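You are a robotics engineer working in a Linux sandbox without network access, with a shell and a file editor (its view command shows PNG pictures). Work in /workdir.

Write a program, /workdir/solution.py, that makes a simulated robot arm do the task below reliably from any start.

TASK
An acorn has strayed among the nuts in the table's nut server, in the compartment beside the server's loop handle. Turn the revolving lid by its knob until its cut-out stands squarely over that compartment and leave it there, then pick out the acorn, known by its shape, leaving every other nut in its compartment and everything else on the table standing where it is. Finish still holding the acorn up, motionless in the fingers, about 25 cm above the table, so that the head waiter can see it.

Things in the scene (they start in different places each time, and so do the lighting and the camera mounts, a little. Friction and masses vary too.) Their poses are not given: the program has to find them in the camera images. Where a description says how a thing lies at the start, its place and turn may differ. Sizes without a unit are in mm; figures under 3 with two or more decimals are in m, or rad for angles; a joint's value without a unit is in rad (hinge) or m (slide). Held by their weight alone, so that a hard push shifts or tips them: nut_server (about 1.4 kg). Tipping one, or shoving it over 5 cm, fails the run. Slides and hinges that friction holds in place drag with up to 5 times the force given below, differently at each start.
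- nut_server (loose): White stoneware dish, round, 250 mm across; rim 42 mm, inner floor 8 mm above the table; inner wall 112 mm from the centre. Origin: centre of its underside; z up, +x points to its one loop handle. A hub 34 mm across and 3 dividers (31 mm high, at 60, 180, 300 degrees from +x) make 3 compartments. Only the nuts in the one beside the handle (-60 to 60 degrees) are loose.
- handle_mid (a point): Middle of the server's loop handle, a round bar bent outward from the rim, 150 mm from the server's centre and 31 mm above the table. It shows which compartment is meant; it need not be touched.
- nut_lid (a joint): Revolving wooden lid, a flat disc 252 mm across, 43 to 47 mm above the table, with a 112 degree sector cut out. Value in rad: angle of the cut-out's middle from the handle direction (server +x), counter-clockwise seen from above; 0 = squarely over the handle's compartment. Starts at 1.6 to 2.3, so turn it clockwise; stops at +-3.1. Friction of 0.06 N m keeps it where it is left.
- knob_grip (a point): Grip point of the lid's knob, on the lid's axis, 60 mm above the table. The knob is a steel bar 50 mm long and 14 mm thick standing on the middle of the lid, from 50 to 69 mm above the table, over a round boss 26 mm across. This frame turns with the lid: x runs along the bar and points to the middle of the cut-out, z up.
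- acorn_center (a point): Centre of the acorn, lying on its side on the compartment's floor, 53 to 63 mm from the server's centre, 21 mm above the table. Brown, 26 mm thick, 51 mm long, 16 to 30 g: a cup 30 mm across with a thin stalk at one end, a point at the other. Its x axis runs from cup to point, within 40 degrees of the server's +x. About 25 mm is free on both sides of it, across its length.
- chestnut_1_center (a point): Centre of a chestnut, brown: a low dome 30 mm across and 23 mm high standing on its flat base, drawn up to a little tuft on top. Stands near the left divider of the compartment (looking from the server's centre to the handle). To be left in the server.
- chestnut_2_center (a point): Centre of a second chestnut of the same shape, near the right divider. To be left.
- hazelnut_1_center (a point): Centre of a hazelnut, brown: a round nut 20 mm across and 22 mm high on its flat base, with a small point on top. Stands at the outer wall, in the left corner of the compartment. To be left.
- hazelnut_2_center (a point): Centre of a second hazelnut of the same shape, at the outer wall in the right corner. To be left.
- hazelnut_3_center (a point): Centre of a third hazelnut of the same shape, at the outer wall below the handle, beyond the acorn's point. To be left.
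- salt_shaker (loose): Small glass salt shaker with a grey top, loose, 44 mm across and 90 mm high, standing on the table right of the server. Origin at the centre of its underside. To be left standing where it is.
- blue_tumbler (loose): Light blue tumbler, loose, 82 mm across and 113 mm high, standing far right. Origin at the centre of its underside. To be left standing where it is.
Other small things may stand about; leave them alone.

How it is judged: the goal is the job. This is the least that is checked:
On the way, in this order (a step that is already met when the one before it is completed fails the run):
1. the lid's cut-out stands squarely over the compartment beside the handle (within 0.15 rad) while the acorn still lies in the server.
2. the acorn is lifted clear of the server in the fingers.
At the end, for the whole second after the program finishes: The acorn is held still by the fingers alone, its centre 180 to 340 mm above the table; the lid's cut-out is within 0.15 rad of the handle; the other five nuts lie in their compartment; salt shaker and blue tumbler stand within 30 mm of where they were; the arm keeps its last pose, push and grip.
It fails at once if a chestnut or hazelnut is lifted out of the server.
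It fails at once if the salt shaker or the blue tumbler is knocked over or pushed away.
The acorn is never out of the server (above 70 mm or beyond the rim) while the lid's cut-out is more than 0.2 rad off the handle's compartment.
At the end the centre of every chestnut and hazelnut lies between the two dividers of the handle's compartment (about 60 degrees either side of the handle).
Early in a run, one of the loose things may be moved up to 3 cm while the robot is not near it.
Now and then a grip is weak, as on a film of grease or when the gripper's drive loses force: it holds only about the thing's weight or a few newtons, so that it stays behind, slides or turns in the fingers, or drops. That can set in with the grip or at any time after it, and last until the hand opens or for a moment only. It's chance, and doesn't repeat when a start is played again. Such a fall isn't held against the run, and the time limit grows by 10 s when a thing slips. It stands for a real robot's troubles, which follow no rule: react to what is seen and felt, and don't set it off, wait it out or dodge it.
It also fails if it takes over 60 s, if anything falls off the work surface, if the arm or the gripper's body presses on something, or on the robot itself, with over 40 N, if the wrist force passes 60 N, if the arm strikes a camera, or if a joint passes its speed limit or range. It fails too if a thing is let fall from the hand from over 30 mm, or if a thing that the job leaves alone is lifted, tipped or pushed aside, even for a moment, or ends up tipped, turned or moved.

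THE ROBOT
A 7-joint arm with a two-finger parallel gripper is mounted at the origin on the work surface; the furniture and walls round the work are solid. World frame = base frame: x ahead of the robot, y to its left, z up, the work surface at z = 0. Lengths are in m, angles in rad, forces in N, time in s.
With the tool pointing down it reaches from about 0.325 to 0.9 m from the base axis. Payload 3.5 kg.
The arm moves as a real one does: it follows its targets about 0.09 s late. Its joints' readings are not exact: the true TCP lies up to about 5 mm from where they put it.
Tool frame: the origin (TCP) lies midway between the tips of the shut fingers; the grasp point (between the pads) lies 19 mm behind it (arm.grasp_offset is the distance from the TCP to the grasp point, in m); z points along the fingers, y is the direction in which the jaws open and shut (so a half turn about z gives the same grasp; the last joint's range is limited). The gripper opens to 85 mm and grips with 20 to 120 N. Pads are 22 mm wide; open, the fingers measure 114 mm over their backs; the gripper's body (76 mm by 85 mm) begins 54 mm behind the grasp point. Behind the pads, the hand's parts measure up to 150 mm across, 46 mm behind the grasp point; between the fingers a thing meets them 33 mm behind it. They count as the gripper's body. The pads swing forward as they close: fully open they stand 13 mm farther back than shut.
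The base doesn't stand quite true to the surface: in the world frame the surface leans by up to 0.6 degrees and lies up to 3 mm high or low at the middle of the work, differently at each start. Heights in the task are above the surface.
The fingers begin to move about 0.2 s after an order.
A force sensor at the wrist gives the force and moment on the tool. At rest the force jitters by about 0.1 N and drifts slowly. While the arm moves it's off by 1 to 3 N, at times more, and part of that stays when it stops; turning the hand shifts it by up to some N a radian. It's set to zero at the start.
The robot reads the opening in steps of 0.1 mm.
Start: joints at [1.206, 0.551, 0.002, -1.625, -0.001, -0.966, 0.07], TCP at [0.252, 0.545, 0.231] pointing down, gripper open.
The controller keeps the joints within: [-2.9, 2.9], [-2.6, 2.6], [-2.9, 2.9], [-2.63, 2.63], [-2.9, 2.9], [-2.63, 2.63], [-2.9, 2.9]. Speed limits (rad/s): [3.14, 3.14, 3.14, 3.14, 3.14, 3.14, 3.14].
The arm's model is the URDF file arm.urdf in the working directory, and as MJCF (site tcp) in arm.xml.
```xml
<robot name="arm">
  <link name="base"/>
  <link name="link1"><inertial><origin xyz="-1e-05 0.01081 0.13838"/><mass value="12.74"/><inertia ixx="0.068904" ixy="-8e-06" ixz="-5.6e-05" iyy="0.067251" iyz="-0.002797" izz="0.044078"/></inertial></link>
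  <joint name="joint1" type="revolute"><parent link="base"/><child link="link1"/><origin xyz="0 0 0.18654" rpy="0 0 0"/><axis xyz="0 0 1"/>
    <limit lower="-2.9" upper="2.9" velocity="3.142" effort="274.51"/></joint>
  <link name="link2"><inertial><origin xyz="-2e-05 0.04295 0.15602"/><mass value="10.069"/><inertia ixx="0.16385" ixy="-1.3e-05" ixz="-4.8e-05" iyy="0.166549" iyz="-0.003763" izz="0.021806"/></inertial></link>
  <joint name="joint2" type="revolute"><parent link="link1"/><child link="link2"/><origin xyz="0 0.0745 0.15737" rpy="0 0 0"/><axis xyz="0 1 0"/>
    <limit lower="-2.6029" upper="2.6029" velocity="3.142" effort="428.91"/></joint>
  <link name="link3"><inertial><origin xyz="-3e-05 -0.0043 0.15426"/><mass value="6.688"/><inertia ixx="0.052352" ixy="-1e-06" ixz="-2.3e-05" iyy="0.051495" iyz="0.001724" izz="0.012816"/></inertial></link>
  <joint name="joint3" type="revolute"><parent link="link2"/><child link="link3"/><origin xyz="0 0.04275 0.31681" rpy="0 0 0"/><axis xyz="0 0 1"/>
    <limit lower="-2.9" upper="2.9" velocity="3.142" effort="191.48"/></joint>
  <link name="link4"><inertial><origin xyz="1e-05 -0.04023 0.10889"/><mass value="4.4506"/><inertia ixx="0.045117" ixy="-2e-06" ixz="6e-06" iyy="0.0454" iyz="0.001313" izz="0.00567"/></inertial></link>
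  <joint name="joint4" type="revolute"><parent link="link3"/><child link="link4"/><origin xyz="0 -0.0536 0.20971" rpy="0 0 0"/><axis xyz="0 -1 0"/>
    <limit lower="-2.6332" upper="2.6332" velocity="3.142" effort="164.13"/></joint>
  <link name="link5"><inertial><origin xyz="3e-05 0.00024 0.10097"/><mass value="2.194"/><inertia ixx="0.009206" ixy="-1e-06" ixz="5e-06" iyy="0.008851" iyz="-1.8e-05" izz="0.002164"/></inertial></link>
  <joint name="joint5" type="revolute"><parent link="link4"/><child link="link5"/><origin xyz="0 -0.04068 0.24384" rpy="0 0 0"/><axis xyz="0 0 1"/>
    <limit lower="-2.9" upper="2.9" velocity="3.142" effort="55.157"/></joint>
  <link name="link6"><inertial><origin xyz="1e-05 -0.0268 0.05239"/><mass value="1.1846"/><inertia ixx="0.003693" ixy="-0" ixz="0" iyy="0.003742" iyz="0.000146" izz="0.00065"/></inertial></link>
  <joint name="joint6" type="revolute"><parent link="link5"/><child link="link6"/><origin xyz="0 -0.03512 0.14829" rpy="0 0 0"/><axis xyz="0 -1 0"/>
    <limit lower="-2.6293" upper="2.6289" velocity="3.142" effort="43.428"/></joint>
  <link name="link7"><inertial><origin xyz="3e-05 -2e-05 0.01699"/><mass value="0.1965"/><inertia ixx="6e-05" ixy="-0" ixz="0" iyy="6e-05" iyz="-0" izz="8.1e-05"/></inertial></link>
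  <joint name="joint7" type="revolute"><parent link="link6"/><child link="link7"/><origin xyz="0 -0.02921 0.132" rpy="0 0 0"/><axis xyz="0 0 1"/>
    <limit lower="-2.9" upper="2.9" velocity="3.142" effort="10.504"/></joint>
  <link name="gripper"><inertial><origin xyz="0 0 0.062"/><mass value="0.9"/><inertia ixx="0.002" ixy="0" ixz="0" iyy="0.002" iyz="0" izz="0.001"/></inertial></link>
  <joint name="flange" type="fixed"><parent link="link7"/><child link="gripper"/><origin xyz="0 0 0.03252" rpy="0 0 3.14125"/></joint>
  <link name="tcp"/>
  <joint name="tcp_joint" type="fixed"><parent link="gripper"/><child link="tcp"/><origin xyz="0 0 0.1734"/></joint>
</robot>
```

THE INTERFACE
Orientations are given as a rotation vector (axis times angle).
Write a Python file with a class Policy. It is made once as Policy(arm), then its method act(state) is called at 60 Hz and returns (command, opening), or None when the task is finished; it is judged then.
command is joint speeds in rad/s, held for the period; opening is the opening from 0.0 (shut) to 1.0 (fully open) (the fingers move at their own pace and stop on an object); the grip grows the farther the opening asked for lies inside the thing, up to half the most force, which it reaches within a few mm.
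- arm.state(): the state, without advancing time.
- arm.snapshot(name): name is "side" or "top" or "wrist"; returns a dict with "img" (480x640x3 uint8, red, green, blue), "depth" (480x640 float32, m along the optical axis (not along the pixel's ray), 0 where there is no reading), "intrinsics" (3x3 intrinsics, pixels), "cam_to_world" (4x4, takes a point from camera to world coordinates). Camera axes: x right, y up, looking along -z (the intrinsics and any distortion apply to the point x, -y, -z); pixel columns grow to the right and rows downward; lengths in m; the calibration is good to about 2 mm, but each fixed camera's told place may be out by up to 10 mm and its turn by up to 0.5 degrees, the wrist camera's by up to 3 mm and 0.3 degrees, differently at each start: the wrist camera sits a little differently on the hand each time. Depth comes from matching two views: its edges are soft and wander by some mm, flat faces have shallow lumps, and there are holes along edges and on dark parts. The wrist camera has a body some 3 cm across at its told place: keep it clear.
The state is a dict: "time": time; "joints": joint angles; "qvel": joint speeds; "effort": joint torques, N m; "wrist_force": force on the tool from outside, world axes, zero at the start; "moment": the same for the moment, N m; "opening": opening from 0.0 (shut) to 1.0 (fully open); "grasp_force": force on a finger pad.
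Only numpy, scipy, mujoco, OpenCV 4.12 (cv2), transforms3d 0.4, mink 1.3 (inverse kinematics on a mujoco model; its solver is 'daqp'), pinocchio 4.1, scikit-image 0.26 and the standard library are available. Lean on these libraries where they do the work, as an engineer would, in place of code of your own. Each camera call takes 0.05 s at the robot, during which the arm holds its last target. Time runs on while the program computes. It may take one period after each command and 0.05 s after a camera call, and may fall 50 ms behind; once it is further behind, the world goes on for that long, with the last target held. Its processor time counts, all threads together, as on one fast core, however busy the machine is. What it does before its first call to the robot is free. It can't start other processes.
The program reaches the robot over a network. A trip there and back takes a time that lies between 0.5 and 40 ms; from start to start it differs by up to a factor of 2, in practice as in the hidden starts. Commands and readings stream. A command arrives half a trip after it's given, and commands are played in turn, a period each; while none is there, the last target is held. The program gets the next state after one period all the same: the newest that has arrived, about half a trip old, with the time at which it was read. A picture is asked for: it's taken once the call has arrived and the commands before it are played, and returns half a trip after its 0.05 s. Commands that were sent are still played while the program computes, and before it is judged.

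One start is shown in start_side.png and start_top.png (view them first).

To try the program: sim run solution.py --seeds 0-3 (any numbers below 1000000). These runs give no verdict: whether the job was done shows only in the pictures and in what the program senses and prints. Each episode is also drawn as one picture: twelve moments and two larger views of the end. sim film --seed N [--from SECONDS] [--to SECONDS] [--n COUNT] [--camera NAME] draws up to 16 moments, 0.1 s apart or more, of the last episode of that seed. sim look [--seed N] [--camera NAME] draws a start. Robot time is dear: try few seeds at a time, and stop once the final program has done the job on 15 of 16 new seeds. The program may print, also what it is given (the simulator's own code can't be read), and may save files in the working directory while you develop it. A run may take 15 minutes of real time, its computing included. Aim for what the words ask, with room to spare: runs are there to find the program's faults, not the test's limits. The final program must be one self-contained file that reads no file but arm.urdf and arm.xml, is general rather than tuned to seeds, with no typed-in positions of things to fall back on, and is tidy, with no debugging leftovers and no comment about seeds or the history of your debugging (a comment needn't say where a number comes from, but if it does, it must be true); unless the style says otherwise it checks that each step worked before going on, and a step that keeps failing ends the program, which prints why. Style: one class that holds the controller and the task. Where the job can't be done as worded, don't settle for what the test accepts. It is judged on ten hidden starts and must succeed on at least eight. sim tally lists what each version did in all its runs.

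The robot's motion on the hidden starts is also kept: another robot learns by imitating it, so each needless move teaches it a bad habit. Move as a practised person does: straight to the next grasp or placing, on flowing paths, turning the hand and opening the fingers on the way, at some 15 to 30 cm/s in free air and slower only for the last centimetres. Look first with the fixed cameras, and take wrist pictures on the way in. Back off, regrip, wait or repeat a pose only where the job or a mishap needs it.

View /workdir/start_side.png

View /workdir/start_top.png

```bash
cd /workdir; ls -la; cat arm.xml; sim --help; sim run --help; nproc
```

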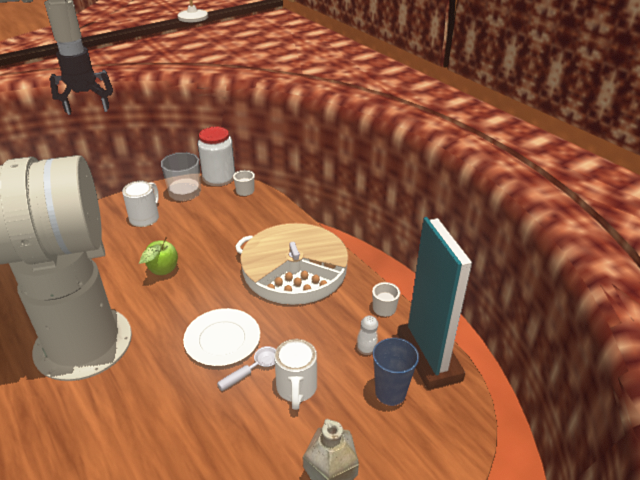

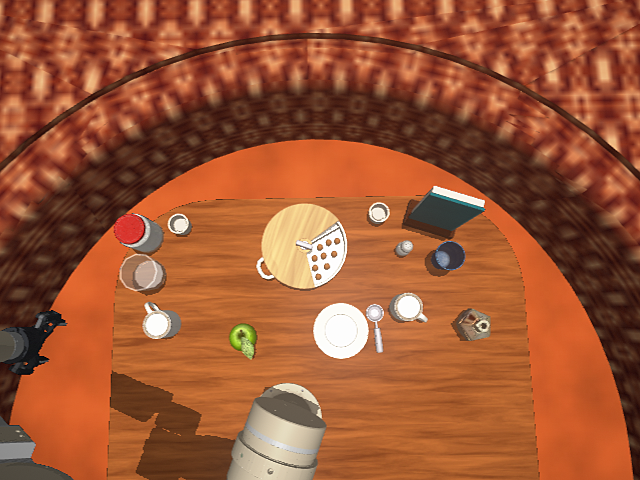

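```text
total 892
drwxr-xr-x  3 agent agent   4096 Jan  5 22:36 .
drwxr-xr-x 23 root  root    4096 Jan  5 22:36 ..
-rw-r--r--  1 agent agent   3490 Jan  1  1970 arm.urdf
-rw-r--r--  1 agent agent   2423 Jan  1  1970 arm.xml
drwxr-xr-x  2 agent agent   4096 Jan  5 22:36 pics
-rw-r--r--  1 agent agent 448040 Jan  1  1970 start_side.png
-rw-r--r--  1 agent agent 439839 Jan  1  1970 start_top.png
<mujoco model="arm">
  <compiler angle="radian" eulerseq="XYZ"/>
  <worldbody>
    <body name="link1" pos="0 0 0.18654" euler="0 0 0">
      <joint name="joint1" axis="0 0 1" range="-2.9 2.9" armature="5.45"/>
      <inertial pos="-1e-05 0.01081 0.13838" mass="12.74" fullinertia="0.068904 0.067251 0.044078 -8e-06 -5.6e-05 -0.002797"/>
      <body name="link2" pos="0 0.0745 0.15737" euler="0 0 0">
        <joint name="joint2" axis="0 1 0" range="-2.6029 2.6029" armature="14.2"/>
        <inertial pos="-2e-05 0.04295 0.15602" mass="10.069" fullinertia="0.16385 0.166549 0.021806 -1.3e-05 -4.8e-05 -0.003763"/>
        <body name="link3" pos="0 0.04275 0.31681" euler="0 0 0">
          <joint name="joint3" axis="0 0 1" range="-2.9 2.9" armature="2.94"/>
          <inertial pos="-3e-05 -0.0043 0.15426" mass="6.688" fullinertia="0.052352 0.051495 0.012816 -1e-06 -2.3e-05 0.001724"/>
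          <body name="link4" pos="0 -0.0536 0.20971" euler="0 0 0">
            <joint name="joint4" axis="0 -1 0" range="-2.6332 2.6332" armature="2.82"/>
            <inertial pos="1e-05 -0.04023 0.10889" mass="4.4506" fullinertia="0.045117 0.0454 0.00567 -2e-06 6e-06 0.001313"/>
            <body name="link5" pos="0 -0.04068 0.24384" euler="0 0 0">
              <joint name="joint5" axis="0 0 1" range="-2.9 2.9" armature="0.513"/>
              <inertial pos="3e-05 0.00024 0.10097" mass="2.194" fullinertia="0.009206 0.008851 0.002164 -1e-06 5e-06 -1.8e-05"/>
              <body name="link6" pos="0 -0.03512 0.14829" euler="0 0 0">
                <joint name="joint6" axis="0 -1 0" range="-2.6293 2.6289" armature="0.218"/>
                <inertial pos="1e-05 -0.0268 0.05239" mass="1.1846" fullinertia="0.003693 0.003742 0.00065 -0 0 0.000146"/>
                <body name="link7" pos="0 -0.02921 0.132" euler="0 0 0">
                  <joint name="joint7" axis="0 0 1" range="-2.9 2.9" armature="0.0408"/>
                  <inertial pos="3e-05 -2e-05 0.01699" mass="0.1965" fullinertia="6e-05 6e-05 8.1e-05 -0 0 -0"/>
                  <body name="gripper" pos="0 0 0.03252" euler="0 0 3.14125">
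                    <inertial pos="0 0 0.062" mass="0.9" diaginertia="0.002 0.002 0.001"/>
                    <site name="tcp" pos="0 0 0.1734"/>
                  </body>
                </body>
              </body>
            </body>
          </body>
        </body>
      </body>
    </body>
  </worldbody>
</mujoco>usage: sim [-h] {run,look,film,tally} ...

positional arguments:
  {run,look,film,tally}

options:
  -h, --help            show this help message and exit
usage: sim run [-h] [--seeds SEEDS] [--film] program

positional arguments:
  program

options:
  -h, --help     show this help message and exit
  --seeds SEEDS
  --film
4
```

```bash
cd /workdir; sim look --help; sim film --help; sim look --seed 1; sim look --seed 2 --camera wrist; sim tally; ls pics
mkdir -p dev; cat > dev/cap.py <<'E'
import numpy as np, pickle, time, os
class Policy:
    def __init__(s, arm):
        d={n:arm.snapshot(n) for n in ('top','side','wrist')}
        d['state']=arm.state()
        print(d['state'], arm.grasp_offset, [a for a in dir(arm) if a[0]!='_'])
        for n in ('top','side','wrist'): print(n, d[n].keys(), d[n]['intrinsics'], d[n]['cam_to_world'])
        pickle.dump(d,open('/workdir/dev/cap_%d.pkl'%(time.time()*1000),'wb'))
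    def act(s, st): return None
E
sim run dev/cap.py --seeds 0-5; ls dev
```

```text
usage: sim look [-h] [--seed SEED] [--camera CAMERA]

options:
  -h, --help       show this help message and exit
  --seed SEED
  --camera CAMERA
usage: sim film [-h] [--seed SEED] [--from START] [--to STOP] [--n N]
                [--camera CAMERA]

options:
  -h, --help       show this help message and exit
  --seed SEED
  --from START
  --to STOP
  --n N
  --camera CAMERA
picture: /workdir/pics/look_1.png
picture: /workdir/pics/look_2.png
no runs yet
look_1.png
look_2.png
seed 0: ran (1.46 s)
  peaks (forces smoothed over 0.04 s; joint_speed as a share of its limit): {'wrist_N': 0.17, 'joint_speed': 0.0}
  printed:
    {'time': 0.1583, 'joints': array([ 1.20590692e+00,  5.51409281e-01,  3.32684255e-03, -1.62453194e+00,
            9.84425521e-05, -9.65482084e-01,  7.03001777e-02]), 'qvel': array([-0.00141877,  0.00022745, -0.00268883, -0.00030518,  0.00063814,
           -0.00099566, -0.00232861]), 'effort': array([-2.81831730e-01, -7.00260858e+01, -5.80473380e+00,  1.87979124e+01,
           -1.17766927e+00, -9.14619861e-02, -6.47545766e-03]), 'wrist_force': array([-0.23460169,  0.05556322,  0.017924  ]), 'moment': array([0.00154562, 0.01028283, 0.00119513]), 'grasp_force': 0.0, 'opening': 0.9998126463700234} 0.0187 ['Unreachable', 'grasp_offset', 'snapshot', 'state']
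    top dict_keys(['img', 'depth', 'intrinsics', 'cam_to_world']) [[465.98084737   0.         321.10709642]
     [  0.         465.98084737 240.43687544]
     [  0.           0.           1.        ]] [[-2.07005048e-04  9.90696777e-01 -1.36087670e-01  3.29090043e-01]
     [-9.99992623e-01 -7.27050544e-04 -3.77170915e-03 -9.16643859e-02]
     [-3.83556271e-03  1.36085885e-01  9.90689619e-01  1.37303641e+00]
     [ 0.00000000e+00  0.00000000e+00  0.00000000e+00  1.00000000e+00]]
    side dict_keys(['img', 'depth', 'intrinsics', 'cam_to_world']) [[583.49982148   0.         307.75148217]
     [  0.         583.49982148 247.20128601]
     [  0.           0.           1.        ]] [[ 0.80887797  0.3880313  -0.44175575 -0.09349805]
     [-0.58741322  0.50042209 -0.63602157 -0.94684883]
     [-0.02573195  0.77395701  0.63271512  0.89586462]
     [ 0.          0.          0.          1.        ]]
    wrist dict_keys(['img', 'depth', 'intrinsics', 'cam_to_world']) [[430.61978941   0.         325.99983042]
     [  0.         430.61978941 232.86638981]
     [  0.           0.           1.        ]] [[ 0.90812415  0.39599938  0.1359964   0.28289264]
     [-0.41869383  0.86077297  0.28942247  0.6205718 ]
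     [-0.00245091 -0.31977239  0.94749122  0.37250282]
     [ 0.          0.          0.          1.        ]]
seed 1: ran (1.46 s)
  peaks (forces smoothed over 0.04 s; joint_speed as a share of its limit): {'wrist_N': 0.15, 'joint_speed': 0.0}
  printed:
    {'time': 0.1583, 'joints': array([ 1.20601796e+00,  5.51406237e-01,  3.37714906e-03, -1.62452805e+00,
            1.29473529e-04, -9.65597419e-01,  7.03019448e-02]), 'qvel': array([-3.97998629e-03, -1.29314315e-03, -1.73640305e-03, -1.03198525e-03,
           -8.59098284e-05, -1.11903023e-03, -2.37546227e-04]), 'effort': array([-9.06241662e-01, -6.94722385e+01, -5.83512679e+00,  1.89202358e+01,
           -1.24587329e+00, -8.72682133e-02,  1.37338277e-02]), 'wrist_force': array([-0.14668199,  0.23164231,  0.13257472]), 'moment': array([0.00308577, 0.0085033 , 0.00588285]), 'grasp_force': 0.0, 'opening': 0.9998126463700234} 0.0187 ['Unreachable', 'grasp_offset', 'snapshot', 'state']
    top dict_keys(['img', 'depth', 'intrinsics', 'cam_to_world']) [[465.98084737   0.         321.10709642]
     [  0.         465.98084737 240.43687544]
     [  0.           0.           1.        ]] [[-0.01903596  0.99439818 -0.10397059  0.33496829]
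     [-0.9998155  -0.01866549  0.00453517 -0.0924566 ]
     [ 0.0025691   0.10403774  0.99457003  1.36383868]
     [ 0.          0.          0.          1.        ]]
    side dict_keys(['img', 'depth', 'intrinsics', 'cam_to_world']) [[583.49982148   0.         307.75148217]
     [  0.         583.49982148 247.20128601]
     [  0.           0.           1.        ]] [[ 0.81599927  0.39420263 -0.42278774 -0.06830355]
     [-0.57785101  0.53694529 -0.61463645 -0.93676737]
     [-0.01527742  0.74585122  0.66593736  0.92648606]
     [ 0.          0.          0.          1.        ]]
    wrist dict_keys(['img', 'depth', 'intrinsics', 'cam_to_world']) [[430.61978941   0.         325.99983042]
     [  0.         430.61978941 232.86638981]
     [  0.           0.           1.        ]] [[ 0.9081766   0.39586383  0.1360408   0.28279163]
     [-0.41857983  0.86079239  0.28952959  0.62059586]
     [-0.0024886  -0.31988794  0.94745212  0.37248844]
     [ 0.          0.          0.          1.        ]]
seed 2: ran (1.46 s)
  peaks (forces smoothed over 0.04 s; joint_speed as a share of its limit): {'wrist_N': 0.18, 'joint_speed': 0.0}
  printed:
    {'time': 0.1583, 'joints': array([ 1.20587256e+00,  5.51402528e-01,  3.34503394e-03, -1.62994825e+00,
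            6.78792426e-05, -9.65443406e-01,  7.02971657e-02]), 'qvel': array([-0.00271184,  0.00067801, -0.00131842, -0.00132499, -0.00243888,
           -0.0016357 , -0.0004191 ]), 'effort': array([ 8.75930271e-02, -7.00414574e+01, -5.76461027e+00,  1.68768976e+01,
           -1.19026250e+00, -9.17611130e-02,  2.15480261e-02]), 'wrist_force': array([-0.19640339,  0.04539821, -0.02362249]), 'moment': array([ 0.00110788,  0.00044974, -0.00406342]), 'grasp_force': 0.0, 'opening': 0.9998126463700234} 0.0187 ['Unreachable', 'grasp_offset', 'snapshot', 'state']
    top dict_keys(['img', 'depth', 'intrinsics', 'cam_to_world']) [[465.98084737   0.         321.10709642]
     [  0.         465.98084737 240.43687544]
     [  0.           0.           1.        ]] [[-0.02982194  0.99023398 -0.13618855  0.31100491]
     [-0.99944587 -0.03155601 -0.01059132 -0.11232246]
     [-0.01478546  0.13579723  0.99062632  1.39497569]
     [ 0.          0.          0.          1.        ]]
    side dict_keys(['img', 'depth', 'intrinsics', 'cam_to_world']) [[583.49982148   0.         307.75148217]
     [  0.         583.49982148 247.20128601]
     [  0.           0.           1.        ]] [[ 0.82103545  0.36589663 -0.43820137 -0.07138075]
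     [-0.57062678  0.50326817 -0.64892698 -0.94619982]
     [-0.01690739  0.78284149  0.62199143  0.90981509]
     [ 0.          0.          0.          1.        ]]
    wrist dict_keys(['img', 'depth', 'intrinsics', 'cam_to_world']) [[430.61978941   0.         325.99983042]
     [  0.         430.61978941 232.86638981]
     [  0.           0.           1.        ]] [[ 0.90812974  0.3953693   0.13778058  0.2820849 ]
     [-0.41868379  0.8591617   0.29418542  0.61845367]
     [-0.00206392 -0.32484502  0.94576501  0.37032828]
     [ 0.          0.          0.          1.        ]]
seed 3: ran (1.46 s)
  peaks (forces smoothed over 0.04 s; joint_speed as a share of its limit): {'wrist_N': 0.19, 'joint_speed': 0.0}
  printed:
    {'time': 0.1583, 'joints': array([ 1.20574411e+00,  5.51404545e-01,  3.27809608e-03, -1.62995217e+00,
            2.94652214e-05, -9.65450416e-01,  7.03019641e-02]), 'qvel': array([-0.00207294, -0.00038182, -0.00128931, -0.00067221,  0.00023201,
           -0.00040541, -0.00044924]), 'effort': array([ 6.65517345e-01, -7.00192192e+01, -5.56634072e+00,  1.68891821e+01,
           -1.14823412e+00, -8.57663577e-02, -4.40640205e-03]), 'wrist_force': array([-0.27612246,  0.17795748,  0.11878837]), 'moment': array([0.00523195, 0.00571825, 0.00653913]), 'grasp_force': 0.0, 'opening': 0.9998126463700234} 0.0187 ['Unreachable', 'grasp_offset', 'snapshot', 'state']
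    top dict_keys(['img', 'depth', 'intrinsics', 'cam_to_world']) [[465.98084737   0.         321.10709642]
     [  0.         465.98084737 240.43687544]
     [  0.           0.           1.        ]] [[-0.01224303  0.99152623 -0.12932844  0.31446658]
     [-0.99991308 -0.01277297 -0.00326893 -0.10681357]
     [-0.00489314  0.12927718  0.99159642  1.38590393]
     [ 0.          0.          0.          1.        ]]
    side dict_keys(['img', 'depth', 'intrinsics', 'cam_to_world']) [[583.49982148   0.         307.75148217]
     [  0.         583.49982148 247.20128601]
     [  0.           0.           1.        ]] [[ 0.82854172  0.33315702 -0.4500278  -0.10315069]
     [-0.55890868  0.54054466 -0.62883428 -0.94314988]
     [ 0.03375957  0.77253988  0.63406816  0.90396138]
     [ 0.          0.          0.          1.        ]]
    wrist dict_keys(['img', 'depth', 'intrinsics', 'cam_to_world']) [[430.61978941   0.         325.99983042]
     [  0.         430.61978941 232.86638981]
     [  0.           0.           1.        ]] [[ 0.90806877  0.3955119   0.13777319  0.28219318]
     [-0.4188163   0.85909528  0.29419076  0.61839947]
     [-0.00200435 -0.3248471   0.94576442  0.37033177]
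     [ 0.          0.          0.          1.        ]]
seed 4: ran (1.46 s)
  peaks (forces smoothed over 0.04 s; joint_speed as a share of its limit): {'wrist_N': 0.24, 'joint_speed': 0.0}
  printed:
    {'time': 0.1583, 'joints': array([ 1.20596904e+00,  5.60214675e-01,  3.29136474e-03, -1.62457271e+00,
            1.00907606e-04, -9.65575416e-01,  7.03012117e-02]), 'qvel': array([-0.00255103, -0.00078435, -0.00196387,  0.00121403, -0.00185843,
           -0.00027696,  0.00119092]), 'effort': array([-4.05935386e-01, -6.61890990e+01, -5.72715422e+00,  1.88653362e+01,
           -1.20245768e+00, -6.90619078e-02,  2.48839564e-02]), 'wrist_force': array([ 0.09676492, -0.12355134, -0.0056188 ]), 'moment': array([-0.00081067,  0.00049264,  0.00619651]), 'grasp_force': 0.0, 'opening': 0.9998126463700234} 0.0187 ['Unreachable', 'grasp_offset', 'snapshot', 'state']
    top dict_keys(['img', 'depth', 'intrinsics', 'cam_to_world']) [[465.98084737   0.         321.10709642]
     [  0.         465.98084737 240.43687544]
     [  0.           0.           1.        ]] [[-0.03530725  0.99057009 -0.13237932  0.33467422]
     [-0.99935961 -0.0342254   0.01043956 -0.09317947]
     [ 0.00581038  0.13266314  0.99114415  1.36138639]
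     [ 0.          0.          0.          1.        ]]
    side dict_keys(['img', 'depth', 'intrinsics', 'cam_to_world']) [[583.49982148   0.         307.75148217]
     [  0.         583.49982148 247.20128601]
     [  0.           0.           1.        ]] [[ 0.81847097  0.36535725 -0.44341781 -0.08167935]
     [-0.57447085  0.53303723 -0.62117192 -0.93574588]
     [ 0.00940854  0.76314179  0.64616259  0.92999319]
     [ 0.          0.          0.          1.        ]]
    wrist dict_keys(['img', 'depth', 'intrinsics', 'cam_to_world']) [[430.61978941   0.         325.99983042]
     [  0.         430.61978941 232.86638981]
     [  0.           0.           1.        ]] [[ 0.90814721  0.3948933   0.13902489  0.28290173]
     [-0.41864686  0.85807533  0.29739122  0.62076778]
     [-0.00185603 -0.32827734  0.94457956  0.36644104]
     [ 0.          0.          0.          1.        ]]
seed 5: ran (1.46 s)
  peaks (forces smoothed over 0.04 s; joint_speed as a share of its limit): {'wrist_N': 0.24, 'joint_speed': 0.0}
  printed:
    {'time': 0.1583, 'joints': array([ 1.20588875e+00,  5.60315220e-01,  3.30276057e-03, -1.62457012e+00,
            8.01537646e-05, -9.65442051e-01,  7.03009179e-02]), 'qvel': array([-0.0029994 , -0.00022753, -0.00286867,  0.00075222,  0.00010061,
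           -0.00094639, -0.0005606 ]), 'effort': array([-3.17636005e-01, -6.68989952e+01, -5.81027908e+00,  1.86282501e+01,
           -1.22383534e+00, -9.25138025e-02,  3.43672459e-03]), 'wrist_force': array([-0.09100498, -0.10130197, -0.06751979]), 'moment': array([-0.00830259,  0.00408099,  0.00782135]), 'grasp_force': 0.0, 'opening': 0.9998126463700234} 0.0187 ['Unreachable', 'grasp_offset', 'snapshot', 'state']
    top dict_keys(['img', 'depth', 'intrinsics', 'cam_to_world']) [[465.98084737   0.         321.10709642]
     [  0.         465.98084737 240.43687544]
     [  0.           0.           1.        ]] [[-0.02243233  0.98924528 -0.14453573  0.30262592]
     [-0.99972183 -0.02324937 -0.0039661  -0.10804604]
     [-0.00728382  0.14440655  0.98949163  1.38779652]
     [ 0.          0.          0.          1.        ]]
    side dict_keys(['img', 'depth', 'intrinsics', 'cam_to_world']) [[583.49982148   0.         307.75148217]
     [  0.         583.49982148 247.20128601]
     [  0.           0.           1.        ]] [[ 0.83471378  0.36061341 -0.4161861  -0.06703654]
     [-0.55023926  0.51579878 -0.65664936 -0.95563963]
     [-0.02212828  0.7771162   0.628968    0.90148182]
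     [ 0.          0.          0.          1.        ]]
    wrist dict_keys(['img', 'depth', 'intrinsics', 'cam_to_world']) [[430.61978941   0.         325.99983042]
     [  0.         430.61978941 232.86638981]
     [  0.           0.           1.        ]] [[ 0.90813     0.39493428  0.13902093  0.28294568]
     [-0.41868421  0.85806961  0.29735513  0.62077895]
     [-0.0018539  -0.32824298  0.9445915   0.36638537]
     [ 0.          0.          0.          1.        ]]
6 run
cap.py
cap_1799188645213.pkl
cap_1799188645453.pkl
cap_1799188646071.pkl
cap_1799188646098.pkl
cap_1799188652435.pkl
cap_1799188652797.pkl
```

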